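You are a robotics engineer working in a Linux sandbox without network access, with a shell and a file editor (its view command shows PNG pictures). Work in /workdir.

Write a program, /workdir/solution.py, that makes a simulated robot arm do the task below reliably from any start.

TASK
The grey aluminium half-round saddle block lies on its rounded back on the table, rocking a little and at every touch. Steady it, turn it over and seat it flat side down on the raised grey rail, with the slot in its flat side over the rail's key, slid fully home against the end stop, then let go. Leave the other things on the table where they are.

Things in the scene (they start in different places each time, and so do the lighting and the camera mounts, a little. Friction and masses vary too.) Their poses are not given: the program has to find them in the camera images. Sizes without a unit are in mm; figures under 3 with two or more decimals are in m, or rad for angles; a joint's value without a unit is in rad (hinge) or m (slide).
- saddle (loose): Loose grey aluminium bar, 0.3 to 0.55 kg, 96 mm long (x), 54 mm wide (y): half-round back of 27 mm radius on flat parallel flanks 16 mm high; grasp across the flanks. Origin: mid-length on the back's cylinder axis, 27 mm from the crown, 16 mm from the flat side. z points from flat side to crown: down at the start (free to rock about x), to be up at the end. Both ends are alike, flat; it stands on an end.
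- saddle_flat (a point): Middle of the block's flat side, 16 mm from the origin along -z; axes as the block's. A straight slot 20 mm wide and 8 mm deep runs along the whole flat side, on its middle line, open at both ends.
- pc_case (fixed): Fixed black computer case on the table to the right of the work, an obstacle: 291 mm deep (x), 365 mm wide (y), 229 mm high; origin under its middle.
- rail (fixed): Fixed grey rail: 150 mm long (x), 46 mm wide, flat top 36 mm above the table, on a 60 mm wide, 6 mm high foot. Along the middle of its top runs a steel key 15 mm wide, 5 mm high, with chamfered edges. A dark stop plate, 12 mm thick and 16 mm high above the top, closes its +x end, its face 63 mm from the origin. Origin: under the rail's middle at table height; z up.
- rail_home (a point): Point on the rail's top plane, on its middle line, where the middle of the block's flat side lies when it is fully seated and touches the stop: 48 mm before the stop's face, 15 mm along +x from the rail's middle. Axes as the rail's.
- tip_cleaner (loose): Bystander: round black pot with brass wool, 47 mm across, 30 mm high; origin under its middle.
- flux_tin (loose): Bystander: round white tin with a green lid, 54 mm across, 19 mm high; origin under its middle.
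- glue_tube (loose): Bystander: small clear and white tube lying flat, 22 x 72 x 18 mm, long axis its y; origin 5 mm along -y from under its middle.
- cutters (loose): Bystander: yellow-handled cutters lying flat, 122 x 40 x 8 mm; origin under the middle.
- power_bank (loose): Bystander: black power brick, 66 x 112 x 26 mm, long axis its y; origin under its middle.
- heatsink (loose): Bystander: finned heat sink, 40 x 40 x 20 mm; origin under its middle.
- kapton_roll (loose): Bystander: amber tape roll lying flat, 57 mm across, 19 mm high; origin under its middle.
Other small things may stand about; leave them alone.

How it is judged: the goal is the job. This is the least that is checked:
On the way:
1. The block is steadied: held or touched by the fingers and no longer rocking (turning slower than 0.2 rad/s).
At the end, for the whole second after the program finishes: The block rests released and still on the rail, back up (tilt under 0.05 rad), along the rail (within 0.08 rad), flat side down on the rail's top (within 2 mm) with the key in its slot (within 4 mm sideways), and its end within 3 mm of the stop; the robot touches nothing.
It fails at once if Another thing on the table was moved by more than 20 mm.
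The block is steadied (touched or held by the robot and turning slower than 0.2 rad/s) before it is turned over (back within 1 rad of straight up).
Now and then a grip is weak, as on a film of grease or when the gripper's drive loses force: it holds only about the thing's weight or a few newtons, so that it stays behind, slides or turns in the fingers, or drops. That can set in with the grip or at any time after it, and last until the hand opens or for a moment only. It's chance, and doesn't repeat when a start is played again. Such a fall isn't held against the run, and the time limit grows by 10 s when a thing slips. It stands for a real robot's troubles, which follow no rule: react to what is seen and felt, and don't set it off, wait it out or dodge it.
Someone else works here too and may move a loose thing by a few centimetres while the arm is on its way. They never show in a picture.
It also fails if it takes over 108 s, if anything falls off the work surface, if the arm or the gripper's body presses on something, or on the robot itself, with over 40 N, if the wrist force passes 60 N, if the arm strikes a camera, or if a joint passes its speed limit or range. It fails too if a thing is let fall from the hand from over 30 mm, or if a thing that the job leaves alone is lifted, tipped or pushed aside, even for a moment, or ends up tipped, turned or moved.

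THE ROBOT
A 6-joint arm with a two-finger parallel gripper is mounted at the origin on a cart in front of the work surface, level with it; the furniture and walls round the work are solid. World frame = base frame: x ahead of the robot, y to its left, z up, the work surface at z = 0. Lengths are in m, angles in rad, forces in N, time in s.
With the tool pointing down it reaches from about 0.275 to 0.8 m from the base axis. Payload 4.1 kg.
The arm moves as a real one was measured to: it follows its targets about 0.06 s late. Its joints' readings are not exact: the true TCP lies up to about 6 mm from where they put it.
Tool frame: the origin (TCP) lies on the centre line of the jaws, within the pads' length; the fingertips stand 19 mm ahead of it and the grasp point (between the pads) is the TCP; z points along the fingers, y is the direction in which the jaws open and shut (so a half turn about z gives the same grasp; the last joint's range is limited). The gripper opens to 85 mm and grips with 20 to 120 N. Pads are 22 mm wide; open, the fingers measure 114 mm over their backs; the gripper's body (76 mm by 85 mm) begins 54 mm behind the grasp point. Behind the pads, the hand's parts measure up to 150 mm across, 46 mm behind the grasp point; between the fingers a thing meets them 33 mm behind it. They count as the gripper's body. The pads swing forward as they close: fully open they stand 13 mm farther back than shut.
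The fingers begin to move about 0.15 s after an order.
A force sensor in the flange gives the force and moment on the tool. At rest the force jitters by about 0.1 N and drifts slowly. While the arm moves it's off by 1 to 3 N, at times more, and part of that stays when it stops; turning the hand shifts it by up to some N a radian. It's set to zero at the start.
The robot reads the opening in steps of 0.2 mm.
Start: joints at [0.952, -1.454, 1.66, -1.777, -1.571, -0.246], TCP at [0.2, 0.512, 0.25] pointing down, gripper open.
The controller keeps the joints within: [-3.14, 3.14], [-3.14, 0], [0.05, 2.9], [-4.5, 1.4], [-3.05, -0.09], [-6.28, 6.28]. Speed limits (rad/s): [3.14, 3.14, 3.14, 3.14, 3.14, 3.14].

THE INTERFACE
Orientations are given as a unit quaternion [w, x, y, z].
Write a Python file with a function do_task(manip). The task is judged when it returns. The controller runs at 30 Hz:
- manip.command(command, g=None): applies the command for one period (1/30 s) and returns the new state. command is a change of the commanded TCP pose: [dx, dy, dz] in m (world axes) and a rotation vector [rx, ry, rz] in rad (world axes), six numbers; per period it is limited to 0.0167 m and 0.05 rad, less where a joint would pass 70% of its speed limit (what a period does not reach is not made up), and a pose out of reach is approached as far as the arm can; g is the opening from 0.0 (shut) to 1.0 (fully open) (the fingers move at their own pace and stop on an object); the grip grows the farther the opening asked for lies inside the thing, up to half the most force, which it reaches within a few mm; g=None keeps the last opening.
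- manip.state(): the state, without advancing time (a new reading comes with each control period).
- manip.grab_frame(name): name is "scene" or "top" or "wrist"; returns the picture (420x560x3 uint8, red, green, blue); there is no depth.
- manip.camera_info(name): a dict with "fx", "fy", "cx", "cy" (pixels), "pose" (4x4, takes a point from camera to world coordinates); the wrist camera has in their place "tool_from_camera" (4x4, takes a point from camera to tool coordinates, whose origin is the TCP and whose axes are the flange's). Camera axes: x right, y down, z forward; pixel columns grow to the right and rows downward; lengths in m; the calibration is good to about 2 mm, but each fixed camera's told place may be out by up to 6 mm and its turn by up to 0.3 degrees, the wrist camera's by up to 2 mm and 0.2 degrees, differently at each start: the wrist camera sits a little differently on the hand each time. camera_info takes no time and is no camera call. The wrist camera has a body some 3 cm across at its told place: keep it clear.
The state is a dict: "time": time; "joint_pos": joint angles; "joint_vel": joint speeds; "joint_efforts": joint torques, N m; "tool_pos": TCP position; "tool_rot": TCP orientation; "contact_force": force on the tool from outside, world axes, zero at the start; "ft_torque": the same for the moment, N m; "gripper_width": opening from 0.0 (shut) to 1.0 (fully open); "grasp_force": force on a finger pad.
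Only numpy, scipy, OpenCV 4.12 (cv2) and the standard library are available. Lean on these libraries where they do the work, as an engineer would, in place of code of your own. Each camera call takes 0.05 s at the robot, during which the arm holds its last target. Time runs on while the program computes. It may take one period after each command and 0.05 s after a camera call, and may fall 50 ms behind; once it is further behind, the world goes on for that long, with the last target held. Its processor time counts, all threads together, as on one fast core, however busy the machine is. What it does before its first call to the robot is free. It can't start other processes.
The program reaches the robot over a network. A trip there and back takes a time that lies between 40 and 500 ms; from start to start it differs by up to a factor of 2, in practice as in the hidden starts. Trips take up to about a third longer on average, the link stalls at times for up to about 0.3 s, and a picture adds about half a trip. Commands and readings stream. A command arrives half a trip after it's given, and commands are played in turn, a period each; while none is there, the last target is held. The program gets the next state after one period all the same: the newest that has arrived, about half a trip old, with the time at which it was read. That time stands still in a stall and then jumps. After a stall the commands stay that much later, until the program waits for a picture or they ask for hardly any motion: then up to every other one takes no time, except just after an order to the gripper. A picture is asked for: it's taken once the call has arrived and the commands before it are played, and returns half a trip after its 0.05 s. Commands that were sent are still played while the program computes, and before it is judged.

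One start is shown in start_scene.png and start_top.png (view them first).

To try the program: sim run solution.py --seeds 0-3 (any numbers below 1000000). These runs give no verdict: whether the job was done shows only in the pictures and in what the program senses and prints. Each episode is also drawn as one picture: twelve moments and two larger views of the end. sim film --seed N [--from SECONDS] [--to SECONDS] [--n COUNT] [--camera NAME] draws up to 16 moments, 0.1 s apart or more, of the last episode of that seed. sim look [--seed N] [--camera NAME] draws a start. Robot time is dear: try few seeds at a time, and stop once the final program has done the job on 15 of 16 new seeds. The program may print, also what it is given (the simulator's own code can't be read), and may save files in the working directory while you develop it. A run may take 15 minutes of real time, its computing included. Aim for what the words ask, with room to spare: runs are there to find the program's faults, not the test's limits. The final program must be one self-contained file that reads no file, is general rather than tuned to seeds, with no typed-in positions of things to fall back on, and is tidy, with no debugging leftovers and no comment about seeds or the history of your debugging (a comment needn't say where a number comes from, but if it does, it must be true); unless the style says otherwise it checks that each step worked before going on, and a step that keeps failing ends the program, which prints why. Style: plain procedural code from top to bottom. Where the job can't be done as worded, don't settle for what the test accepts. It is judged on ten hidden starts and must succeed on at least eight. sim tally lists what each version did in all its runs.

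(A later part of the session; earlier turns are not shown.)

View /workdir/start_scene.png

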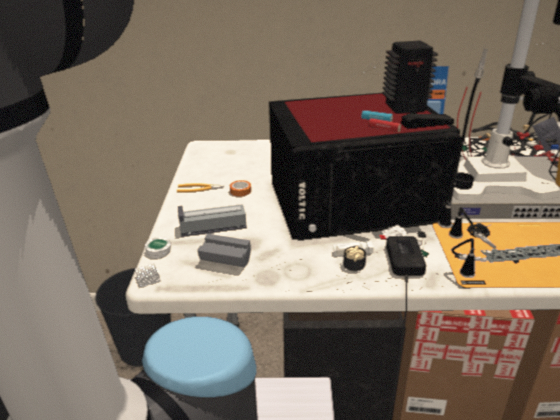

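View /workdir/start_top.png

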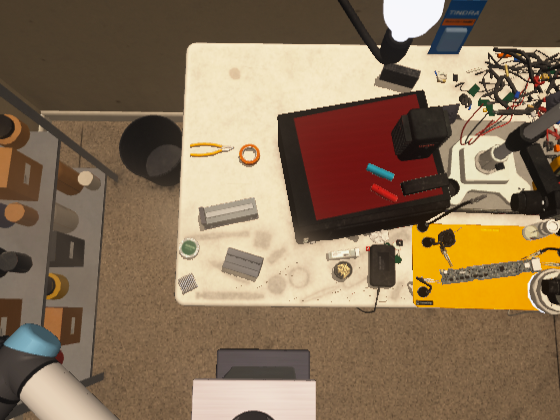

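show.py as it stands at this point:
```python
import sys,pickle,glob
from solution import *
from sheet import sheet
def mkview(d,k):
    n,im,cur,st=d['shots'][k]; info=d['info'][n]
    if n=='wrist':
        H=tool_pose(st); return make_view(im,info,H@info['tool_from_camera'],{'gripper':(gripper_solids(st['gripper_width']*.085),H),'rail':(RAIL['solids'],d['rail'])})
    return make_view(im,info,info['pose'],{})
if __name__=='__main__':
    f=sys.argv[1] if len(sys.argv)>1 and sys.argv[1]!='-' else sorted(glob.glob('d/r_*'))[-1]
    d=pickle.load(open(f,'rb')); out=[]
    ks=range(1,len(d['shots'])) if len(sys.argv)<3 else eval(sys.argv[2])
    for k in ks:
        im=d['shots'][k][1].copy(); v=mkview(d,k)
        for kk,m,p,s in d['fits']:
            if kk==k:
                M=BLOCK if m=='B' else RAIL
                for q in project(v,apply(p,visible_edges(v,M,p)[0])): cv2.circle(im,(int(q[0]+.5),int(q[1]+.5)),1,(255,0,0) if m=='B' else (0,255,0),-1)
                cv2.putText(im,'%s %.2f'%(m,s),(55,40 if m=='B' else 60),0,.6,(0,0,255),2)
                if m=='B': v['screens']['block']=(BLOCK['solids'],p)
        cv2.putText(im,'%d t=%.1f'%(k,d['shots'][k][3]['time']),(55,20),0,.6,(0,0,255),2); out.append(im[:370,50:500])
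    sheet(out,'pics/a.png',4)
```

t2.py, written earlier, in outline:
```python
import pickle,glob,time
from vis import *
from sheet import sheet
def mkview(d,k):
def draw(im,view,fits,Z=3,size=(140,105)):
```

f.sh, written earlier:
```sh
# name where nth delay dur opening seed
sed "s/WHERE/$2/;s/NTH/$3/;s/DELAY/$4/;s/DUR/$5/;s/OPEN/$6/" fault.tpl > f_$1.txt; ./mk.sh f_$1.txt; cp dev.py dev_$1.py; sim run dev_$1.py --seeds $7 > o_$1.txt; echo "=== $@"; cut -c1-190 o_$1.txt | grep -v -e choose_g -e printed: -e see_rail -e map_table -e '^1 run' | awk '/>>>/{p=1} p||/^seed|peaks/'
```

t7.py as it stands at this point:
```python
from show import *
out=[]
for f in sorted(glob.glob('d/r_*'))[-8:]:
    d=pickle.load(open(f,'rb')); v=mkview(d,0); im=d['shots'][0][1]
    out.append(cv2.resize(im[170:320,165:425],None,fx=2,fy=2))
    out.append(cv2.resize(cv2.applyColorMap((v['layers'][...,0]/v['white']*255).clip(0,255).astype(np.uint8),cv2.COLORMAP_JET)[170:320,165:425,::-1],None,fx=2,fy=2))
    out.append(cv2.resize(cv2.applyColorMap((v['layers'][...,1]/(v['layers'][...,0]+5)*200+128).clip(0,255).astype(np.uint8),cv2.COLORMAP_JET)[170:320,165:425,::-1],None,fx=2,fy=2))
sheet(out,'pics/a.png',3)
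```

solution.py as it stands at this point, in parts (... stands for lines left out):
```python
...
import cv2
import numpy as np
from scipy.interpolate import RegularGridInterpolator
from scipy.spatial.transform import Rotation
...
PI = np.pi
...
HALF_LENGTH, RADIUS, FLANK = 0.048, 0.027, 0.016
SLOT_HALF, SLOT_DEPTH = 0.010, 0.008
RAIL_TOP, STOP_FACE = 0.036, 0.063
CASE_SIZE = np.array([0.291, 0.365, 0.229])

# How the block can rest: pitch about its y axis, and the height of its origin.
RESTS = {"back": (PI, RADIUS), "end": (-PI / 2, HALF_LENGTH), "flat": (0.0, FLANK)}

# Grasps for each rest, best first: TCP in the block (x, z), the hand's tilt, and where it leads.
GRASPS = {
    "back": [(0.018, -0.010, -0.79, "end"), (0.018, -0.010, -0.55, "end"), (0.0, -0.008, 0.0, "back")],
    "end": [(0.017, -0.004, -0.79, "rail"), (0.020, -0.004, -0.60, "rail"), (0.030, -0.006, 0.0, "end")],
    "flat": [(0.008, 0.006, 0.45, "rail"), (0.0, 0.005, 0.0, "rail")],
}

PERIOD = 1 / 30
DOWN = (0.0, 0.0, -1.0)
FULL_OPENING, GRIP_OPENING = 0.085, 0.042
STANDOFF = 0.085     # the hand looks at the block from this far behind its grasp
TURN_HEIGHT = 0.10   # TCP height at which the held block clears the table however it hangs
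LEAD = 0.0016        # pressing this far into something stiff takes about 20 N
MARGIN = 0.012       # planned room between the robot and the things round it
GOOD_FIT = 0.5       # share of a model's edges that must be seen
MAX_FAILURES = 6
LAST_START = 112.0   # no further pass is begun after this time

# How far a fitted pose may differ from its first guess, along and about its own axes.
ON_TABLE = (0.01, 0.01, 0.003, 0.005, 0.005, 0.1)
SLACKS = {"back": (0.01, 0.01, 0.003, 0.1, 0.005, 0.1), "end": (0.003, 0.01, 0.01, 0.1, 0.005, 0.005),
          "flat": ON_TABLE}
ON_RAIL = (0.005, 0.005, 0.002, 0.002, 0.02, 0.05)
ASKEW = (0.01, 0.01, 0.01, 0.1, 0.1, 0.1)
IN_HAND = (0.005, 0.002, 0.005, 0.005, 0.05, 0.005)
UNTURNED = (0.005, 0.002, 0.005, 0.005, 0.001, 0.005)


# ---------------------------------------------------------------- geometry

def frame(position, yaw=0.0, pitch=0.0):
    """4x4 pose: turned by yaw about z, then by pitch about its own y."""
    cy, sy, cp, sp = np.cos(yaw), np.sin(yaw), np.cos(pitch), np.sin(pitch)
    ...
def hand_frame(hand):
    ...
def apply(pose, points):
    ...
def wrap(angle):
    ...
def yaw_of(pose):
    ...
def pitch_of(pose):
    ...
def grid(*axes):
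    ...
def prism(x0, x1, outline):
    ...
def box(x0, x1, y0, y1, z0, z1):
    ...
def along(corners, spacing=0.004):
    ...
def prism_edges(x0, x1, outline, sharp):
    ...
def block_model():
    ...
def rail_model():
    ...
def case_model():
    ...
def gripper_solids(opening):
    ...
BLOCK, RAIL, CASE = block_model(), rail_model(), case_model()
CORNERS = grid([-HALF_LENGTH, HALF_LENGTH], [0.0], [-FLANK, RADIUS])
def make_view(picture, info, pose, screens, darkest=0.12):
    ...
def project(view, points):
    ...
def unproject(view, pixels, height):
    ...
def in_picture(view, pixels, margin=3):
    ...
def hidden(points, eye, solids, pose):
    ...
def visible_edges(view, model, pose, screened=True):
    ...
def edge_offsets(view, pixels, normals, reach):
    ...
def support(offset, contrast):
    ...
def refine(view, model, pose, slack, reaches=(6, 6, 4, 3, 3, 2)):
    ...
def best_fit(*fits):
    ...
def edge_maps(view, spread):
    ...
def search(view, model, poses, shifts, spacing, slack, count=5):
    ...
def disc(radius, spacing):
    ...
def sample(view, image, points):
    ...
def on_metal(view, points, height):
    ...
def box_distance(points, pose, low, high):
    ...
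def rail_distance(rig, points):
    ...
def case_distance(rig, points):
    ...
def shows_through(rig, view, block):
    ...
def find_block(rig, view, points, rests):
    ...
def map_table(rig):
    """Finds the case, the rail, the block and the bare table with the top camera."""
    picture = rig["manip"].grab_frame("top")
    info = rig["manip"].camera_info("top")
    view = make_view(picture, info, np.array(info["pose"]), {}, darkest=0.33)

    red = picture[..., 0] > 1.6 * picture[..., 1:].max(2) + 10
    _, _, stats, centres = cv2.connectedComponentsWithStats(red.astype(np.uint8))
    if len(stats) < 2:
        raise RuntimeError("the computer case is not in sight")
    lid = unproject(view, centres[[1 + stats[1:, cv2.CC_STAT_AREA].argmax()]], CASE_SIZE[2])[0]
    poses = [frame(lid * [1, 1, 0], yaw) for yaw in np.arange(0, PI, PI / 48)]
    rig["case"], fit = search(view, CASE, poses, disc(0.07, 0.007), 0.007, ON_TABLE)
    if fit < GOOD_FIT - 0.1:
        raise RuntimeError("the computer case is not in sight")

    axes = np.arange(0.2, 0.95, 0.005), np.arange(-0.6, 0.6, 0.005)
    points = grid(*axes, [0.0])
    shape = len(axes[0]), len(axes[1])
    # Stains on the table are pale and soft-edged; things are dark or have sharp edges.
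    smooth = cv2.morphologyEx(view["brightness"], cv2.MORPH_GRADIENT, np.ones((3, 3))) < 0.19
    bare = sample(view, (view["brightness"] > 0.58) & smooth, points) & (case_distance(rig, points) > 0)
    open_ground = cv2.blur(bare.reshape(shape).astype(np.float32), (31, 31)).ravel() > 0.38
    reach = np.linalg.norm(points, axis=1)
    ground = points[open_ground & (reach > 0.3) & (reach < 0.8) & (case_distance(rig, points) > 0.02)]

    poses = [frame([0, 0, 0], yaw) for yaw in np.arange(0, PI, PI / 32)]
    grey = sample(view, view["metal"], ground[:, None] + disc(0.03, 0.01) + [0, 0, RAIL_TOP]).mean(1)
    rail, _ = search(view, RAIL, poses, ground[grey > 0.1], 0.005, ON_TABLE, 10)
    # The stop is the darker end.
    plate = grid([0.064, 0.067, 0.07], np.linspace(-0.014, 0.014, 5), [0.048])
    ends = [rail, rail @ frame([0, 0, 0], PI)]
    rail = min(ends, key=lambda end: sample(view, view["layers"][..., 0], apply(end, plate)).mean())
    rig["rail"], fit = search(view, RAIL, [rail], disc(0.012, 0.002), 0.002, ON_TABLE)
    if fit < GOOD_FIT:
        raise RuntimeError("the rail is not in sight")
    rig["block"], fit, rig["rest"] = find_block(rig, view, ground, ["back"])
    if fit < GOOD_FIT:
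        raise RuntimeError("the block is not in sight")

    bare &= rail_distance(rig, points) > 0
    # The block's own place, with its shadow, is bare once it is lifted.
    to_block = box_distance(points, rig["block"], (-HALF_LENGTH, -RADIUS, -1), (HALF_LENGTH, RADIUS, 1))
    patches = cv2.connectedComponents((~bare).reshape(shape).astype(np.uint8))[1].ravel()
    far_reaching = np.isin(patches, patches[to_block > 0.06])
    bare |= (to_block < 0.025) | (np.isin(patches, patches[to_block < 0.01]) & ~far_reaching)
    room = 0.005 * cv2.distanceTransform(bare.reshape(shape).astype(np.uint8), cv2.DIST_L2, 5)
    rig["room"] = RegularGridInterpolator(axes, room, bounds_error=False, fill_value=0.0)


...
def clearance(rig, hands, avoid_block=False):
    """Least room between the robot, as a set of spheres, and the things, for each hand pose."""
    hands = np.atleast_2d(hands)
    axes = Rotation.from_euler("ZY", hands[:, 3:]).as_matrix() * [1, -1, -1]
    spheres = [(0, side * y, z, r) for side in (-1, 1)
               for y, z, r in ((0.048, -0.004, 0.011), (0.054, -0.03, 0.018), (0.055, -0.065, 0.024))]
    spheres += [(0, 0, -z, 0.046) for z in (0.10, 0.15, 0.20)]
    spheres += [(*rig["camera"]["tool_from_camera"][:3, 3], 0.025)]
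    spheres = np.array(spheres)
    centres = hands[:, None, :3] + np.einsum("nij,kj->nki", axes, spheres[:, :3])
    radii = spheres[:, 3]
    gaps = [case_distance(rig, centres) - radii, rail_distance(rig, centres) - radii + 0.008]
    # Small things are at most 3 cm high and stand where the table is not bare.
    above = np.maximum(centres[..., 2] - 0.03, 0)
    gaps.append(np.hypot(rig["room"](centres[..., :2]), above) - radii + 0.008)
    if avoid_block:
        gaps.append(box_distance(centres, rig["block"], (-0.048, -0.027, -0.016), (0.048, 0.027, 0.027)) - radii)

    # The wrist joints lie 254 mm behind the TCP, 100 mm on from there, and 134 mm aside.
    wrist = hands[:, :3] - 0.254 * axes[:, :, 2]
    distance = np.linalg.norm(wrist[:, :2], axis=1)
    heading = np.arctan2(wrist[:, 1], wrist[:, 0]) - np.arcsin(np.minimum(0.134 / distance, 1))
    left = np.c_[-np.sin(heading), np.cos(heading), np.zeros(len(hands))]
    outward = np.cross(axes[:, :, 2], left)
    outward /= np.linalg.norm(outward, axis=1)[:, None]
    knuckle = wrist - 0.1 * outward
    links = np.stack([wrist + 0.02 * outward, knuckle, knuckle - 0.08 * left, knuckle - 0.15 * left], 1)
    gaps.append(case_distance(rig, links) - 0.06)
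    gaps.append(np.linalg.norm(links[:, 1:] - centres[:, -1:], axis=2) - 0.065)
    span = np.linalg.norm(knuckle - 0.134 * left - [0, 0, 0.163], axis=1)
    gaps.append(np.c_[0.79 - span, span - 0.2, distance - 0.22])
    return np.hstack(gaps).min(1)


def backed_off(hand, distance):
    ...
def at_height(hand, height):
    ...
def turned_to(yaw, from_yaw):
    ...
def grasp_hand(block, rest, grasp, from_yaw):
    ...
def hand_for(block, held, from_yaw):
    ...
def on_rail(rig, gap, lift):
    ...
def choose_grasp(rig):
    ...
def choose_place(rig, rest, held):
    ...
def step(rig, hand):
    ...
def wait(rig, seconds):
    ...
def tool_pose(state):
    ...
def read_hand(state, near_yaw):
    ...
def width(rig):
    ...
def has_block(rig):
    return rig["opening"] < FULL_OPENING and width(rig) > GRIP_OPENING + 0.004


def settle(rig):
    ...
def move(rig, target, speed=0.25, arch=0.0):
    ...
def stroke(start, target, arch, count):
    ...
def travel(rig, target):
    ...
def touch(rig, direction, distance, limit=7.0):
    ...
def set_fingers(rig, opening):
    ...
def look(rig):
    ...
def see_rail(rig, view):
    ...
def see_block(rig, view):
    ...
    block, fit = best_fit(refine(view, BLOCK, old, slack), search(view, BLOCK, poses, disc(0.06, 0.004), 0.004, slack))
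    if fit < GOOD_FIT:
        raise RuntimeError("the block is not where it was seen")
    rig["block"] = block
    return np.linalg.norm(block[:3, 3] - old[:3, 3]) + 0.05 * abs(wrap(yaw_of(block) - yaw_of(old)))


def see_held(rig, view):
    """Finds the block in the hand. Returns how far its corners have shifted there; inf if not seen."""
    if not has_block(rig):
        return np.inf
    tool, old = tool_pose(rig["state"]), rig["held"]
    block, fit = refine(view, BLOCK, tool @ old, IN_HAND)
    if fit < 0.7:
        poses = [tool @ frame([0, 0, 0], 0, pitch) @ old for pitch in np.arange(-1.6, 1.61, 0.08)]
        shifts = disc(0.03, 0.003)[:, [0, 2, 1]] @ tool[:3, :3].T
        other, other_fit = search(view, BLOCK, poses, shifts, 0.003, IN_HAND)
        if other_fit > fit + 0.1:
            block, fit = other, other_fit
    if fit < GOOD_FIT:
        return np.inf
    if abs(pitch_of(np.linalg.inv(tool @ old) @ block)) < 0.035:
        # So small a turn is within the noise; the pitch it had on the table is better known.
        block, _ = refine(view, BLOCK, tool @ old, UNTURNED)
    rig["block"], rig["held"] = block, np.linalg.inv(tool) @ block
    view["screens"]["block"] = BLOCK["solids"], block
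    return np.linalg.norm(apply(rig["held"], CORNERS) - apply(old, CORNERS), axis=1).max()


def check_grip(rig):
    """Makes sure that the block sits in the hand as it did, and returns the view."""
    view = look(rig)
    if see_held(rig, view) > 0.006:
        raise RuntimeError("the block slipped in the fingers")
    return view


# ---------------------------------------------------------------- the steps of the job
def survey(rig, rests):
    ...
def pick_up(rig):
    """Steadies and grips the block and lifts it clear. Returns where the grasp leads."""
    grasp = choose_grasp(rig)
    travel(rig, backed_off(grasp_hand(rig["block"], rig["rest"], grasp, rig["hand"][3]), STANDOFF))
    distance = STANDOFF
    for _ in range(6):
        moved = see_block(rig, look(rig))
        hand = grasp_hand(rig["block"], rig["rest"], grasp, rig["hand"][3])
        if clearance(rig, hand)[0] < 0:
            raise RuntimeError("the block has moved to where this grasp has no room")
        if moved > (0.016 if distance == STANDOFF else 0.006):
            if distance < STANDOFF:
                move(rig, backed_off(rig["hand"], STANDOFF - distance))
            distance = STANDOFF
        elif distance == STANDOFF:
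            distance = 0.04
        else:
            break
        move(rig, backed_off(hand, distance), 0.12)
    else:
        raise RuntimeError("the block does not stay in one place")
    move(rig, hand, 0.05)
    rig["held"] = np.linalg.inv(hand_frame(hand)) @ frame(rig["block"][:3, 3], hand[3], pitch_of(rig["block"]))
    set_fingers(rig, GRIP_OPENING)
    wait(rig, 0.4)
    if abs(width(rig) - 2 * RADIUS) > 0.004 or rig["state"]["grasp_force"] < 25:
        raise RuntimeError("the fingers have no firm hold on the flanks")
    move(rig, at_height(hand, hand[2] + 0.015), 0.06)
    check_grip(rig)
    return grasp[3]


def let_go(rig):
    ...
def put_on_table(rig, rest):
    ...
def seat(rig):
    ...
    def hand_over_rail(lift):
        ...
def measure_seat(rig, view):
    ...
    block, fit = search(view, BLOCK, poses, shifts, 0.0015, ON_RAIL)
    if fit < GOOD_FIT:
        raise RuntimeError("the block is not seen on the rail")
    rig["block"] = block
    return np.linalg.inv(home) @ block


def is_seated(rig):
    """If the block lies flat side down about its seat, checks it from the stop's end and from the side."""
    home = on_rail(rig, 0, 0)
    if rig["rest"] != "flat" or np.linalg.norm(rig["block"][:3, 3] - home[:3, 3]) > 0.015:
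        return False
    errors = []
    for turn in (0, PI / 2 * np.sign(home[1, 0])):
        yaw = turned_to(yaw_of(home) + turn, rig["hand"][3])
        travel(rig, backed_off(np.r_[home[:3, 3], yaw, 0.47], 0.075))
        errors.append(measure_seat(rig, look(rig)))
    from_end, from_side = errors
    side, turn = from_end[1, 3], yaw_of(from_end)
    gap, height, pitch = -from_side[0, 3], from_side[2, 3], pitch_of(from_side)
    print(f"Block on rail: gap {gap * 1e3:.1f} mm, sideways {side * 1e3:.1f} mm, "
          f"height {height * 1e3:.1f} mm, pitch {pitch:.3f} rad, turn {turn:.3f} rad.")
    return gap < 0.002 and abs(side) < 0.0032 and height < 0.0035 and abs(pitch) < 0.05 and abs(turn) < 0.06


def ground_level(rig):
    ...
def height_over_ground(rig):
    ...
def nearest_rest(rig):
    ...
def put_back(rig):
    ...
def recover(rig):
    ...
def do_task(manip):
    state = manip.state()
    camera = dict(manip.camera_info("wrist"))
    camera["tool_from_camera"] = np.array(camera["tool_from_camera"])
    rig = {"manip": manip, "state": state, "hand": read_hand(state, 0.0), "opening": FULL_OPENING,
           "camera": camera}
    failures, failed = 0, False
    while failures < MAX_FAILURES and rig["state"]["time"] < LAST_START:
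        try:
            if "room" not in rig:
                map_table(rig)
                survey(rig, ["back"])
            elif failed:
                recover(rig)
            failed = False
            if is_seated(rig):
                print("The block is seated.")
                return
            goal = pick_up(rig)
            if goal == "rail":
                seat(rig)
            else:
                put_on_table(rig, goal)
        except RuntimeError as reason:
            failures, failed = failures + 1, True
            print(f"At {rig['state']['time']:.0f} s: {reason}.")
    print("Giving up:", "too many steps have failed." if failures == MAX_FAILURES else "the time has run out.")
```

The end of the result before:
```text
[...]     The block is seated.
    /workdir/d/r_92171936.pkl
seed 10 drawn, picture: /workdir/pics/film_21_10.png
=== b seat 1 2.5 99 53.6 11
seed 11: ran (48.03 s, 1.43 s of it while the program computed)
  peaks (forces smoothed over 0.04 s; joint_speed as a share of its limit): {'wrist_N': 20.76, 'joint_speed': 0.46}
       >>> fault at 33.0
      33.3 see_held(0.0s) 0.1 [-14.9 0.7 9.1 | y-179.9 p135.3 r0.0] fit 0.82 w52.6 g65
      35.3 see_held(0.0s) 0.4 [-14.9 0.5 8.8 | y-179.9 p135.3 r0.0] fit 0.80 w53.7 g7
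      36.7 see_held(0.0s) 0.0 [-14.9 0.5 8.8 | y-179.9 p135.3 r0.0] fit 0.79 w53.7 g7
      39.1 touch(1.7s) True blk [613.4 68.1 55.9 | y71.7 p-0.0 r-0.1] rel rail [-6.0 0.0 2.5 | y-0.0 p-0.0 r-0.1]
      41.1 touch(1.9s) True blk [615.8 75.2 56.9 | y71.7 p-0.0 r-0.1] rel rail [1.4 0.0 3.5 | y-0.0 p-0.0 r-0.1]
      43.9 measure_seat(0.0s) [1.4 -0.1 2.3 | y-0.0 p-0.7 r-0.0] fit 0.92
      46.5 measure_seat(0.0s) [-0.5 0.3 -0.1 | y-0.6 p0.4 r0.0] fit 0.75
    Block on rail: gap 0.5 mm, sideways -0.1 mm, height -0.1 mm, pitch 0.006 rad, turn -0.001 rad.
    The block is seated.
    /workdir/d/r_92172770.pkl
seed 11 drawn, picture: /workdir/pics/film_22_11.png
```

```bash
cd /workdir; python3 - <<'E'
s=open('fault.tpl').read()
s=s.replace("else: g=OPEN/85","""else:
            _F.setdefault('o',OPEN); f=_G['rig']['state']['grasp_force']
            if OPEN<55 and _now()>_F['t0']+.5 and f>3.0: _F['o']+=.004+.002*(f-3)
            g=_F['o']/85""")
open('fault.tpl','w').write(s)
E
bash f.sh a put_on_table 1 0.3 99 53.7 10; bash f.sh b seat 1 0.5 99 53.7 11; bash f.sh c put_on_table 1 2.3 0.6 60 12;  bash f.sh d travel 6 0.5 0.6 60 13
```

```text
=== a put_on_table 1 0.3 99 53.7 10
seed 10: ran (69.97 s, 2.03 s of it while the program computed)
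  peaks (forces smoothed over 0.04 s; joint_speed as a share of its limit): {'wrist_N': 19.44, 'joint_speed': 0.49}
       >>> fault at 13.6
      13.3 choose_place(0.0s) [443.9 62.0 48.0 | y67.5 p-90.0 r0.0]
      18.3 see_held(0.0s) inf [5.7 -0.7 19.1 | y-179.9 p45.3 r0.0] fit 0.20 w54.2 g0
    At 18 s: the block slipped in the fingers.
      18.9 see_held(0.0s) inf [5.7 -0.7 19.1 | y-179.9 p45.3 r0.0] fit 0.25 w54.2 g0
      25.4 touch(6.3s) False blk [443.9 62.0 44.0 | y67.5 p-90.0 r-0.1] rel rail [32.9 134.4 -5.2 | y-44.7 p-90.0 r-0.1]
      28.6 survey(1.5s) back[440.0 42.1 25.4 | y100.1 p179.8 r-4.1] fit 0.92
      32.7 see_block(0.0s) [443.9 44.3 23.8 | y-80.1 p180.0 r2.9] fit 0.95
      33.9 see_block(0.0s) [444.3 44.5 23.9 | y-80.1 p-180.0 r3.7] fit 0.93
      37.1 see_held(0.0s) 0.9 [6.0 -0.5 19.4 | y-179.9 p45.3 r0.1] fit 0.82 w52.9 g65
      37.1 choose_place(0.0s) [441.2 62.2 48.0 | y67.5 p-90.0 r0.0]
      41.9 see_held(0.0s) 0.5 [6.0 -0.7 19.9 | y-179.9 p45.3 r0.1] fit 0.76 w52.9 g65
      44.2 touch(1.7s) True blk [441.2 62.2 50.9 | y67.5 p-90.0 r-0.2] rel rail [34.5 136.6 1.4 | y-44.8 p-90.0 r-0.2]
      48.2 see_block(0.0s) [442.0 65.3 46.1 | y66.7 p-90.1 r-0.2] fit 0.97
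      49.4 see_block(0.0s) [442.3 65.0 45.5 | y66.4 p-90.1 r-0.2] fit 0.96
      52.6 see_held(0.0s) 1.3 [-15.1 -1.2 9.4 | y180.0 p135.3 r0.0] fit 0.83 w52.7 g65
      55.6 see_held(0.0s) 0.1 [-15.1 -1.1 9.4 | y179.9 p135.3 r-0.0] fit 0.80 w52.7 g65
      57.1 see_held(0.0s) 0.6 [-14.9 -1.1 8.8 | y179.9 p135.3 r-0.0] fit 0.77 w52.7 g65
      58.7 see_held(0.0s) 0.5 [-15.3 -1.2 9.1 | y179.9 p135.3 r-0.0] fit 0.73 w52.7 g65
      61.1 touch(1.8s) True blk [585.6 71.9 54.5 | y112.0 p-0.0 r0.1] rel rail [-6.0 -0.0 2.6 | y0.0 p-0.0 r0.1]
      63.1 touch(1.8s) True blk [582.9 78.5 55.5 | y112.0 p-0.0 r0.1] rel rail [1.2 -0.0 3.6 | y0.0 p-0.0 r0.1]
      65.8 measure_seat(0.0s) [3.0 0.0 3.4 | y-0.4 p-0.3 r-0.0] fit 0.90
      68.4 measure_seat(0.0s) [0.1 1.1 0.1 | y-0.5 p0.4 r0.0] fit 0.75
    Block on rail: gap -0.1 mm, sideways 0.0 mm, height 0.1 mm, pitch 0.007 rad, turn -0.006 rad.
    The block is seated.
    /workdir/d/r_92174145.pkl
seed 10 drawn, picture: /workdir/pics/film_23_10.png
=== b seat 1 0.5 99 53.7 11
seed 11: ran (67.24 s, 2.02 s of it while the program computed)
  peaks (forces smoothed over 0.04 s; joint_speed as a share of its limit): {'wrist_N': 21.7, 'joint_speed': 0.46}
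       >>> fault at 30.8
      33.2 see_held(0.0s) inf [-15.0 0.6 9.1 | y-179.9 p135.3 r0.0] fit 0.12 w53.7 g1
    At 33 s: the block slipped in the fingers.
      33.8 see_held(0.0s) inf [-15.0 0.6 9.1 | y-179.9 p135.3 r0.0] fit 0.15 w53.7 g1
      33.8 choose_place(0.0s) [423.4 44.9 48.0 | y67.5 p-90.0 r0.0]
      36.5 see_held(0.0s) 1.8 [-16.1 0.9 10.6 | y-179.9 p135.3 r0.0] fit 0.16 w53.7 g2
      40.3 touch(3.2s) False blk [423.7 45.1 44.0 | y67.5 p-90.0 r0.0] rel rail [-89.9 173.8 -2.9 | y-4.3 p-90.0 r0.0]
      43.5 survey(1.5s) end[423.1 44.8 46.1 | y68.8 p-89.9 r-0.0] fit 0.89
      45.3 see_block(0.0s) [424.5 47.8 44.9 | y67.9 p-90.0 r-0.1] fit 0.97
      46.5 see_block(0.0s) [424.6 47.1 45.2 | y67.9 p-90.0 r-0.2] fit 0.96
      49.8 see_held(0.0s) 0.7 [-14.9 0.7 9.0 | y-180.0 p135.3 r0.0] fit 0.87 w52.6 g65
      52.6 see_held(0.0s) 0.2 [-14.8 0.7 8.9 | y-179.9 p135.3 r0.0] fit 0.82 w52.6 g65
      54.5 see_held(0.0s) 0.1 [-14.7 0.6 9.0 | y-179.9 p135.3 r0.0] fit 0.80 w52.6 g65
      55.9 see_held(0.0s) 0.1 [-14.7 0.6 9.0 | y-179.9 p135.3 r0.0] fit 0.76 w52.6 g65
      58.3 touch(1.7s) True blk [613.4 68.0 55.9 | y71.7 p-0.0 r-0.1] rel rail [-6.0 0.0 2.5 | y-0.0 p-0.0 r-0.1]
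      60.3 touch(1.9s) True blk [615.7 75.0 56.9 | y71.7 p-0.0 r-0.1] rel rail [1.4 0.0 3.5 | y-0.0 p-0.0 r-0.1]
      63.1 measure_seat(0.0s) [3.3 0.2 3.2 | y-0.2 p-0.8 r0.0] fit 0.90
      65.7 measure_seat(0.0s) [-0.1 0.7 -0.3 | y-0.6 p0.3 r0.0] fit 0.75
    Block on rail: gap 0.1 mm, sideways 0.2 mm, height -0.3 mm, pitch 0.006 rad, turn -0.003 rad.
    The block is seated.
    /workdir/d/r_92175312.pkl
seed 11 drawn, picture: /workdir/pics/film_24_11.png
=== c put_on_table 1 2.3 0.6 60 12
seed 12: ran (87.93 s, 2.77 s of it while the program computed)
  peaks (forces smoothed over 0.04 s; joint_speed as a share of its limit): {'wrist_N': 20.08, 'joint_speed': 0.49}
       >>> fault at 16.0
      13.7 choose_place(0.0s) [436.8 65.3 48.0 | y67.5 p-90.0 r0.0]
      19.0 see_held(0.0s) inf [5.5 0.3 18.7 | y-180.0 p45.3 r-0.0] fit 0.00 w42.0 g0
    At 19 s: the block slipped in the fingers.
      22.3 survey(1.6s) back[427.0 78.3 27.9 | y159.0 p179.9 r6.8] fit 0.94
      25.2 see_block(0.0s) [428.4 78.3 27.7 | y158.9 p179.9 r8.4] fit 0.91
      26.5 see_block(0.0s) [428.7 78.5 28.0 | y158.9 p180.0 r9.2] fit 0.92
      29.8 see_held(0.0s) 1.5 [0.4 0.7 6.7 | y-180.0 p0.0 r-0.0] fit 0.83 w53.5 g64
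      29.8 choose_place(0.0s) [448.7 58.5 27.0 | y67.5 p180.0 r0.0]
      32.9 see_held(0.0s) 0.1 [0.5 0.7 6.8 | y180.0 p0.0 r-0.0] fit 0.81 w53.5 g64
      36.7 touch(2.0s) True blk [448.7 58.5 30.1 | y67.5 p180.0 r0.0] rel rail [-53.8 161.8 -21.0 | y-9.4 p180.0 r0.0]
      42.9 see_block(0.0s) [447.0 60.2 27.5 | y-112.6 p179.9 r-10.5] fit 0.94
      44.1 see_block(0.0s) [447.2 60.4 27.5 | y-112.6 p179.9 r-10.3] fit 0.92
      47.5 see_held(0.0s) 2.7 [4.7 -0.4 22.4 | y180.0 p45.3 r-0.0] fit 0.58 w53.7 g64
      47.5 choose_place(0.0s) [474.2 57.0 48.0 | y45.0 p-90.0 r0.0]
      52.7 see_held(0.0s) inf [4.7 -0.4 22.4 | y180.0 p45.3 r-0.0] fit 0.48 w53.7 g64
    At 53 s: the block slipped in the fingers.
      53.4 see_held(0.0s) inf [4.7 -0.4 22.4 | y180.0 p45.3 r-0.0] fit 0.45 w53.7 g64
      60.2 touch(6.5s) True blk [474.2 57.0 50.4 | y45.0 p-90.0 r0.0] rel rail [-49.4 136.7 -0.8 | y-31.9 p-90.0 r0.0]
      63.5 survey(1.6s) end[477.1 57.9 46.8 | y56.3 p-89.9 r0.0] fit 0.91
      65.3 see_block(0.0s) [478.1 58.6 47.3 | y55.9 p-90.0 r-0.0] fit 0.97
      66.5 see_block(0.0s) [478.2 57.7 48.1 | y56.1 p-90.0 r-0.1] fit 0.96
      69.8 see_held(0.0s) 0.2 [-14.9 0.1 9.0 | y-180.0 p135.3 r0.0] fit 0.88 w52.6 g66
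      72.8 see_held(0.0s) 0.1 [-14.8 0.1 9.1 | y-180.0 p135.3 r0.0] fit 0.83 w52.6 g66
      74.4 see_held(0.0s) 0.2 [-14.7 0.1 8.9 | y-179.9 p135.3 r0.0] fit 0.84 w52.6 g66
      76.0 see_held(0.0s) 0.1 [-14.7 0.1 9.0 | y-179.9 p135.3 r0.0] fit 0.84 w52.6 g66
      78.5 touch(1.8s) True blk [615.8 65.9 55.7 | y76.4 p-0.0 r-0.1] rel rail [-6.0 -0.0 3.0 | y-0.0 p-0.0 r-0.1]
      80.8 touch(2.2s) True blk [617.6 73.2 56.7 | y76.4 p-0.0 r-0.1] rel rail [1.5 -0.0 4.0 | y-0.0 p-0.0 r-0.1]
      83.7 measure_seat(0.0s) [3.2 0.2 3.8 | y-0.4 p-0.3 r0.0] fit 0.92
      86.3 measure_seat(0.0s) [0.3 1.3 0.1 | y0.3 p0.1 r0.0] fit 0.83
    Block on rail: gap -0.3 mm, sideways 0.2 mm, height 0.1 mm, pitch 0.002 rad, turn -0.007 rad.
    The block is seated.
    /workdir/d/r_92176492.pkl
seed 12 drawn, picture: /workdir/pics/film_25_12.png
=== d travel 6 0.5 0.6 60 13
seed 13: ran (48.28 s, 2.87 s of it while the program computed)
  peaks (forces smoothed over 0.04 s; joint_speed as a share of its limit): {'wrist_N': 14.01, 'joint_speed': 0.4}
       >>> fault at 34.1
      35.2 see_held(0.0s) inf [-15.1 1.1 9.1 | y-179.9 p135.3 r0.0] fit 0.00 w44.5 g0
    At 35 s: the block slipped in the fingers.
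      41.0 survey(4.1s) flat[399.2 112.7 15.9 | y91.0 p0.0 r0.0] fit 0.94
    At 41 s: there is no room to grasp the block.
      43.6 survey(2.1s) flat[401.5 115.3 16.2 | y91.1 p0.0 r0.0] fit 0.94
    At 44 s: there is no room to grasp the block.
      44.6 survey(0.6s) flat[401.4 115.3 16.3 | y91.1 p0.0 r0.0] fit 0.93
    At 45 s: there is no room to grasp the block.
      45.6 survey(0.7s) flat[401.4 115.3 16.3 | y91.1 p0.0 r0.0] fit 0.93
    At 46 s: there is no room to grasp the block.
      46.7 survey(0.7s) flat[401.5 115.3 16.3 | y91.1 p0.0 r0.0] fit 0.93
    At 47 s: there is no room to grasp the block.
    Giving up: too many steps have failed.
    /workdir/d/r_92177322.pkl
seed 13 drawn, picture: /workdir/pics/film_26_13.png
```

```bash
cd /workdir; python3 - <<'E'
from show import *
out=[]
for f,ks in (('92174145',(5,6)),('92175312',(9,10,11)),('92176492',(6,7,12,13,14,15)),('92177322',(10,11,12))):
    d=pickle.load(open('d/r_%s.pkl'%f,'rb'))
    for k in ks:
        im=d['shots'][k][1].copy(); v=mkview(d,k)
        for kk,m,p,s in d['fits']:
            if kk==k and m=='B':
                for q in project(v,apply(p,visible_edges(v,BLOCK,p)[0])): cv2.circle(im,(int(q[0]+.5),int(q[1]+.5)),1,(255,0,0),-1)
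        cv2.putText(im,'%s %d t=%.1f'%(f,k,d['shots'][k][3]['time']),(55,20),0,.6,(0,0,255),2); out.append(im[:400,50:500])
sheet(out,'pics/a.png',4)
E
sim film --seed 11 --from 31 --to 42 --n 12 --camera scene
```

View /workdir/pics/a.png

```text
picture: /workdir/pics/part_3_11.png
```

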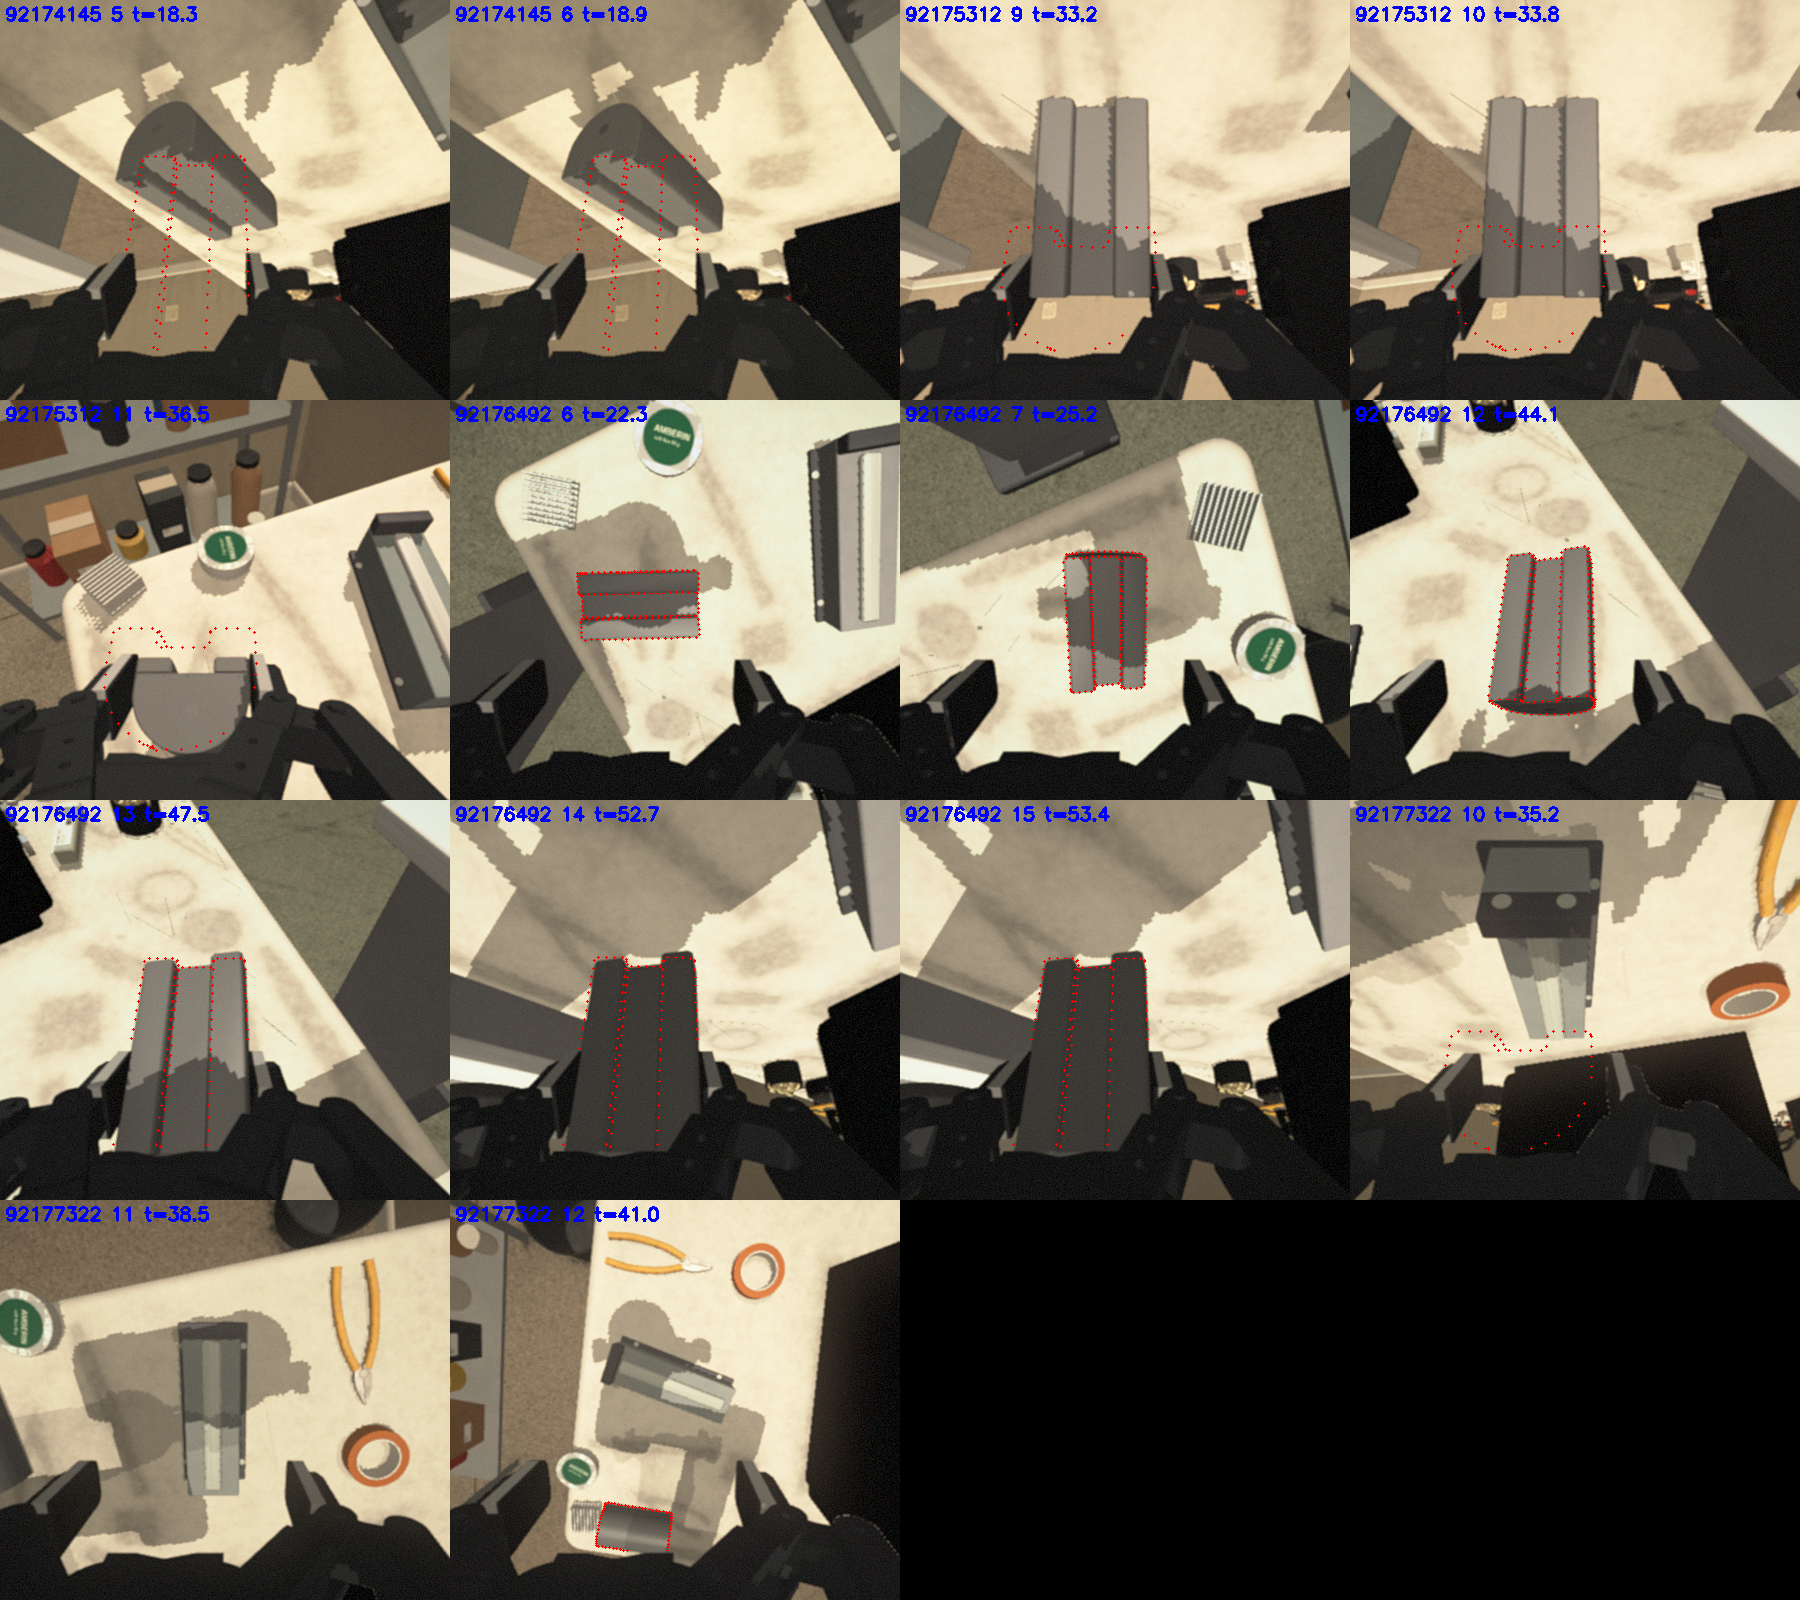

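```bash
cd /workdir; python3 - <<'E'
s=open('solution.py').read()
def rep(a,b,new):
    global s
    i=s.index(a); j=s.index(b,i) if b else len(s)
    s=s[:i]+new+s[j:]
def sub(a,b):
    global s
    assert s.count(a)==1,(a,s.count(a)); s=s.replace(a,b)
rep("def see_held","def check_grip",'''def see_held(rig, view):
    """Finds the block in the hand. Returns how far its corners have shifted there; inf if not seen."""
    if not has_block(rig):
        return np.inf
    tool, old = tool_pose(rig["state"]), rig["held"]
    # Taken off its round back, the block keeps some roll between the pads.
    slack = np.array([0.005, 0.002, 0.005, 0.1 if rig["rest"] == "back" else 0.005, 0.05, 0.005])
    block, fit = refine(view, BLOCK, tool @ old, slack)
    if fit < 0.68:
        poses = [tool @ frame([0, 0, 0], 0, pitch) @ old for pitch in np.arange(-2, 2.01, 0.08)]
        shifts = disc(0.048, 0.003)[:, [0, 2, 1]] @ tool[:3, :3].T
        other, other_fit = search(view, BLOCK, poses, shifts, 0.003, slack, 12)
        if other_fit > fit + 0.1:
            block, fit = other, other_fit
    if fit < GOOD_FIT:
        return np.inf
    turn = pitch_of(np.linalg.inv(tool @ old) @ block)
    if abs(turn) < 0.035:
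        # So small a turn is within the noise; the pitch it had on the table is better known.
        block, _ = refine(view, BLOCK, block @ frame([0, 0, 0], 0, -turn), slack * [1, 1, 1, 1, 0.02, 1])
    rig["block"], rig["held"] = block, np.linalg.inv(tool) @ block
    view["screens"]["block"] = BLOCK["solids"], block
    return np.linalg.norm((apply(rig["held"], CORNERS) - apply(old, CORNERS))[:, ::2], axis=1).max()


''')
rep("IN_HAND = ","\n\n\n# ----","")
s=s.replace("ASKEW = (0.01, 0.01, 0.01, 0.1, 0.1, 0.1)\n\n\n\n","ASKEW = (0.01, 0.01, 0.01, 0.1, 0.1, 0.1)\n\n\n")
sub('''    rig["held"] = np.linalg.inv(hand_frame(hand)) @ frame(rig["block"][:3, 3], hand[3], pitch_of(rig["block"]))
''','''    level = frame(rig["block"][:3, 3], hand[3], pitch_of(rig["block"]))
    rig["held"] = np.linalg.inv(hand_frame(hand)) @ (rig["block"] if rig["rest"] == "back" else level)
''')
rep('''    room = 0.005 * cv2.distanceTransform''',"\n\n# ------",'''    bare = bare.reshape(shape).astype(np.uint8)

    # "room" is the distance to a thing or to the table's edge, "things" to a thing alone.
    outline = max(cv2.findContours(bare, cv2.RETR_EXTERNAL, cv2.CHAIN_APPROX_SIMPLE)[0], key=cv2.contourArea)
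    table = cv2.fillConvexPoly(np.zeros_like(bare), cv2.convexHull(outline), 1)
    for name, free in (("room", bare), ("things", bare | (cv2.erode(table, np.ones((5, 5))) == 0))):
        distance = 0.005 * cv2.distanceTransform(free.astype(np.uint8), cv2.DIST_L2, 5)
        rig[name] = RegularGridInterpolator(axes, distance, bounds_error=False, fill_value=0.0)
''')
sub('''    # Small things are at most 3 cm high and stand where the table is not bare.''','''    # The small things on the table are at most 3 cm high.''')
sub('np.hypot(rig["room"](centres[..., :2]), above)','np.hypot(rig["things"](centres[..., :2]), above)')
sub('"room" not in rig','"things" not in rig')
sub("distance - 0.22]","distance - 0.23]")
rep('GRASPS = {','\n\nPERIOD','''GRASPS = {
    "back": [(0.018, -0.010, -0.79, "end"), (0.018, -0.010, -0.55, "end"),
             (0.0, -0.008, 0.0, "back"), (0.025, -0.008, 0.0, "back")],
    "end": [(0.017, -0.004, -0.79, "rail"), (0.020, -0.004, -0.60, "rail"), (0.030, -0.006, 0.0, "end")],
    "flat": [(0.008, 0.005, 0.45, "rail"), (0.0, 0.004, 0.0, "rail"),
             (0.025, 0.004, 0.2, "rail"), (-0.025, 0.004, 0.0, "rail")],
}''')
sub('''    return rig["opening"] < FULL_OPENING and width(rig) > GRIP_OPENING + 0.004''','''    return rig["opening"] < FULL_OPENING and width(rig) > GRIP_OPENING + 0.004 and rig["state"]["grasp_force"] > 0.1''')
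sub("LAST_START = 112.0   # no further pass is begun after this time","TIME_LIMIT = 108.0")
rep("    failures, failed = 0, False",None,'''    failures, failed = 0, False
    while failures < MAX_FAILURES:
        try:
            if "things" not in rig:
                map_table(rig)
                survey(rig, ["back"])
            elif failed:
                recover(rig)
            failed = False
            if near_seat(rig):
                if rig["state"]["time"] > TIME_LIMIT - 8:
                    print("The block is on the rail, with no time left to check it.")
                    return
                if is_seated(rig):
                    print("The block is seated.")
                    return
                if rig["state"]["time"] > TIME_LIMIT - 12:
                    print("Giving up: the block is not seated, and there is no time to seat it again.")
                    return
            goal = pick_up(rig)
            if goal == "rail":
                seat(rig)
            else:
                put_on_table(rig, goal)
        except RuntimeError as reason:
            failures, failed = failures + 1, True
            print(f"At {rig['state']['time']:.0f} s: {reason}.")
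    print("Giving up: too many steps have failed.")
''')
rep("def is_seated","    errors = []",'''def near_seat(rig):
    return rig["rest"] == "flat" and np.linalg.norm(rig["block"][:3, 3] - on_rail(rig, 0, 0)[:3, 3]) < 0.015


def is_seated(rig):
    """Checks the block on the rail from the stop's end and from the side that faces the robot."""
    home = on_rail(rig, 0, 0)
''')
open('solution.py','w').write(s)
E
cat > t10.py <<'E'
from show import *
from t2 import desc
import time
for f,ks in (('92174145',(4,5)),('92175312',(8,9,10,11)),('92176492',(13,14,15))):
    d=pickle.load(open('d/r_%s.pkl'%f,'rb'))
    k0=ks[0]; held=np.linalg.inv(tool_pose(d['shots'][k0][3]))@[x[2] for x in d['fits'] if x[0]==k0][0]
    rig=dict(held=held,rest='end' if f=='92175312' else 'back',opening=.042)
    for k in ks:
        rig['state']=dict(d['shots'][k][3],grasp_force=5); v=mkview(d,k); t=time.process_time(); r=see_held(rig,v)
        print(f,k,r,desc(rig['held']),refine(v,BLOCK,tool_pose(rig['state'])@rig['held'],[1e-4]*6)[1],time.process_time()-t)
E
python3 t10.py; sed -n 1,48p solution.py
```

```bash
cd /workdir; bash f.sh d travel 6 0.5 0.25 57 13; bash f.sh e see_rail 2 0.1 0.25 57 14;  bash f.sh f see_rail 3 0.0 0.25 57 15; bash f.sh g travel 6 0.3 0.07 55.2 16
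```

```text
92174145 4 0.0008072186346548539 (array([ 5.9, -1.2, 19.9]), array([-179.6,   45.3,   -1.9])) 0.8880172963458618 0.03288724600000004
92174145 5 inf (array([ 5.9, -1.2, 19.9]), array([-179.6,   45.3,   -1.9])) 0.11601630474202373 0.28663782299999996
92175312 8 9.010234233113291e-05 (array([-15. ,   0.6,   9.1]), array([1.000e-01, 4.470e+01, 1.799e+02])) 0.8752510226216522 0.02363389199999988
92175312 9 0.13994540331224634 (array([30.1,  0.7, 32.1]), array([179.9,  26.4,  -0.2])) 0.8659306690970747 0.3138369080000001
92175312 10 0.00010334022767088786 (array([30.1,  0.7, 32. ]), array([ 1.799e+02,  2.640e+01, -1.000e-01])) 0.8665784825464937 0.028472194999999978
92175312 11 0.15784103826016677 (array([-40.7,   0.7,  35.8]), array([1.00e-01, 4.34e+01, 1.80e+02])) 0.9187142217316543 0.2893929150000001
92176492 13 0.0018440999338442854 (array([ 3.6, -0.8, 23.9]), array([179.9,  45.3,  -0.8])) 0.56648229523608 0.32032997399999985
92176492 14 0.0034952379252440606 (array([ 5.6,  1.1, 21.1]), array([179.9,  45.3,   4.4])) 0.6018520812251412 0.3047901729999998
92176492 15 0.00014711117588353198 (array([ 5.6,  1.1, 21. ]), array([179.8,  45.3,   4.5])) 0.6001649343337264 0.332638298
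"""Turns the saddle block over and seats it on the rail.

The block is turned in two quarter turns about the jaws' axis: it is stood on its end, taken
again from the crown's side, and laid on the rail. Poses come from fitting the parts' edges to
the pictures; the last millimetres are done by touch. Each pass of the main loop acts on how
the block is seen to rest, so a slip or a drop only leads to another pass.
"""
import cv2
import numpy as np
from scipy.interpolate import RegularGridInterpolator
from scipy.spatial.transform import Rotation

cv2.setNumThreads(1)
PI = np.pi

# Block and rail sizes.
HALF_LENGTH, RADIUS, FLANK = 0.048, 0.027, 0.016
SLOT_HALF, SLOT_DEPTH = 0.010, 0.008
RAIL_TOP, STOP_FACE = 0.036, 0.063
CASE_SIZE = np.array([0.291, 0.365, 0.229])

# How the block can rest: pitch about its y axis, and the height of its origin.
RESTS = {"back": (PI, RADIUS), "end": (-PI / 2, HALF_LENGTH), "flat": (0.0, FLANK)}

# Grasps for each rest, best first: TCP in the block (x, z), the hand's tilt, and where it leads.
GRASPS = {
    "back": [(0.018, -0.010, -0.79, "end"), (0.018, -0.010, -0.55, "end"),
             (0.0, -0.008, 0.0, "back"), (0.025, -0.008, 0.0, "back")],
    "end": [(0.017, -0.004, -0.79, "rail"), (0.020, -0.004, -0.60, "rail"), (0.030, -0.006, 0.0, "end")],
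    "flat": [(0.008, 0.005, 0.45, "rail"), (0.0, 0.004, 0.0, "rail"),
             (0.025, 0.004, 0.2, "rail"), (-0.025, 0.004, 0.0, "rail")],
}

PERIOD = 1 / 30
DOWN = (0.0, 0.0, -1.0)
FULL_OPENING, GRIP_OPENING = 0.085, 0.042
STANDOFF = 0.085     # the hand looks at the block from this far behind its grasp
TURN_HEIGHT = 0.10   # TCP height at which the held block clears the table however it hangs
LEAD = 0.0016        # pressing this far into something stiff takes about 20 N
MARGIN = 0.012       # planned room between the robot and the things round it
GOOD_FIT = 0.5       # share of a model's edges that must be seen
MAX_FAILURES = 6
TIME_LIMIT = 108.0

# How far a fitted pose may differ from its first guess, along and about its own axes.
ON_TABLE = (0.01, 0.01, 0.003, 0.005, 0.005, 0.1)
SLACKS = {"back": (0.01, 0.01, 0.003, 0.1, 0.005, 0.1), "end": (0.003, 0.01, 0.01, 0.1, 0.005, 0.005),
          "flat": ON_TABLE}
```

```text
=== d travel 6 0.5 0.25 57 13
seed 13: ran (59.8 s, 1.97 s of it while the program computed)
  peaks (forces smoothed over 0.04 s; joint_speed as a share of its limit): {'wrist_N': 17.14, 'joint_speed': 0.46}; upsets: ['saddle was moved 32 mm at 2.7 s']
       >>> fault at 33.8
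      35.2 see_held(0.0s) inf [-15.1 1.1 9.2 | y-179.9 p135.3 r0.0] fit 0.00 w42.0 g0
    At 35 s: the block slipped in the fingers.
      38.5 survey(1.6s) flat[506.1 118.7 16.9 | y72.3 p-0.0 r0.0] fit 0.97
      40.4 see_block(0.0s) [507.1 117.4 17.8 | y72.3 p-0.0 r0.0] fit 0.91
      41.6 see_block(0.0s) [507.4 118.1 18.0 | y72.3 p-0.1 r0.0] fit 0.89
      44.9 see_held(0.0s) 0.1 [-5.2 1.3 7.9 | y180.0 p154.2 r-0.0] fit 0.86 w52.1 g64
      46.8 see_held(0.0s) 0.3 [-5.2 1.2 8.3 | y-180.0 p154.2 r0.0] fit 0.83 w52.1 g64
      48.5 see_held(0.0s) 0.0 [-5.2 1.2 8.3 | y-180.0 p154.2 r0.0] fit 0.80 w52.1 g64
      51.0 touch(1.9s) True blk [624.8 112.6 55.1 | y80.0 p-0.0 r-0.0] rel rail [-6.0 0.0 2.9 | y-0.0 p-0.0 r-0.0]
      53.0 touch(1.9s) True blk [626.0 119.2 56.1 | y80.0 p-0.0 r-0.0] rel rail [0.7 0.0 3.9 | y-0.0 p-0.0 r-0.0]
      55.6 measure_seat(0.0s) [2.1 -0.0 2.2 | y-0.1 p-0.5 r-0.0] fit 0.91
      58.3 measure_seat(0.0s) [-0.1 0.2 -0.0 | y-0.5 p0.3 r0.0] fit 0.77
    Block on rail: gap 0.1 mm, sideways -0.0 mm, height -0.0 mm, pitch 0.005 rad, turn -0.002 rad.
    The block is seated.
    /workdir/d/r_92179617.pkl
seed 13 drawn, picture: /workdir/pics/film_27_13.png
=== e see_rail 2 0.1 0.25 57 14
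seed 14: stopped at 36.00 s: the force at the wrist passed 60 N (36.0 s, 1.31 s of it while the program computed)
  peaks (forces smoothed over 0.04 s; joint_speed as a share of its limit): {'wrist_N': 60.34, 'joint_speed': 0.49}
       >>> fault at 35.1
    /workdir/d/r_92180371.pkl
seed 14 drawn, picture: /workdir/pics/film_28_14.png
=== f see_rail 3 0.0 0.25 57 15
seed 15: stopped at 37.37 s: the force at the wrist passed 60 N (37.37 s, 1.11 s of it while the program computed)
  peaks (forces smoothed over 0.04 s; joint_speed as a share of its limit): {'wrist_N': 61.49, 'joint_speed': 0.48}
       >>> fault at 36.6
    /workdir/d/r_92181301.pkl
seed 15 drawn, picture: /workdir/pics/film_29_15.png
=== g travel 6 0.3 0.07 55.2 16
seed 16: ran (43.16 s, 2.99 s of it while the program computed)
  peaks (forces smoothed over 0.04 s; joint_speed as a share of its limit): {'wrist_N': 18.35, 'joint_speed': 0.49}
       >>> fault at 32.2
      33.5 see_held(0.0s) inf [-14.8 -0.2 9.1 | y-179.9 p135.3 r0.0] fit 0.00 w42.0 g0
    At 34 s: the block slipped in the fingers.
      36.8 survey(1.6s) flat[529.2 55.9 17.2 | y91.9 p-0.0 r-0.0] fit 0.93
    At 37 s: there is no room to grasp the block.
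      38.1 survey(0.8s) flat[529.3 55.3 17.4 | y91.9 p-0.0 r-0.0] fit 0.98
    At 38 s: there is no room to grasp the block.
      39.2 survey(0.6s) flat[529.3 55.3 17.2 | y91.9 p-0.0 r-0.0] fit 0.98
    At 39 s: there is no room to grasp the block.
      40.2 survey(0.6s) flat[529.3 55.3 17.3 | y91.9 p-0.0 r-0.0] fit 0.98
    At 40 s: there is no room to grasp the block.
      41.3 survey(0.6s) flat[529.4 55.3 17.3 | y91.9 p-0.0 r-0.0] fit 0.98
    At 41 s: there is no room to grasp the block.
    Giving up: too many steps have failed.
    /workdir/d/r_92182381.pkl
seed 16 drawn, picture: /workdir/pics/film_30_16.png
```

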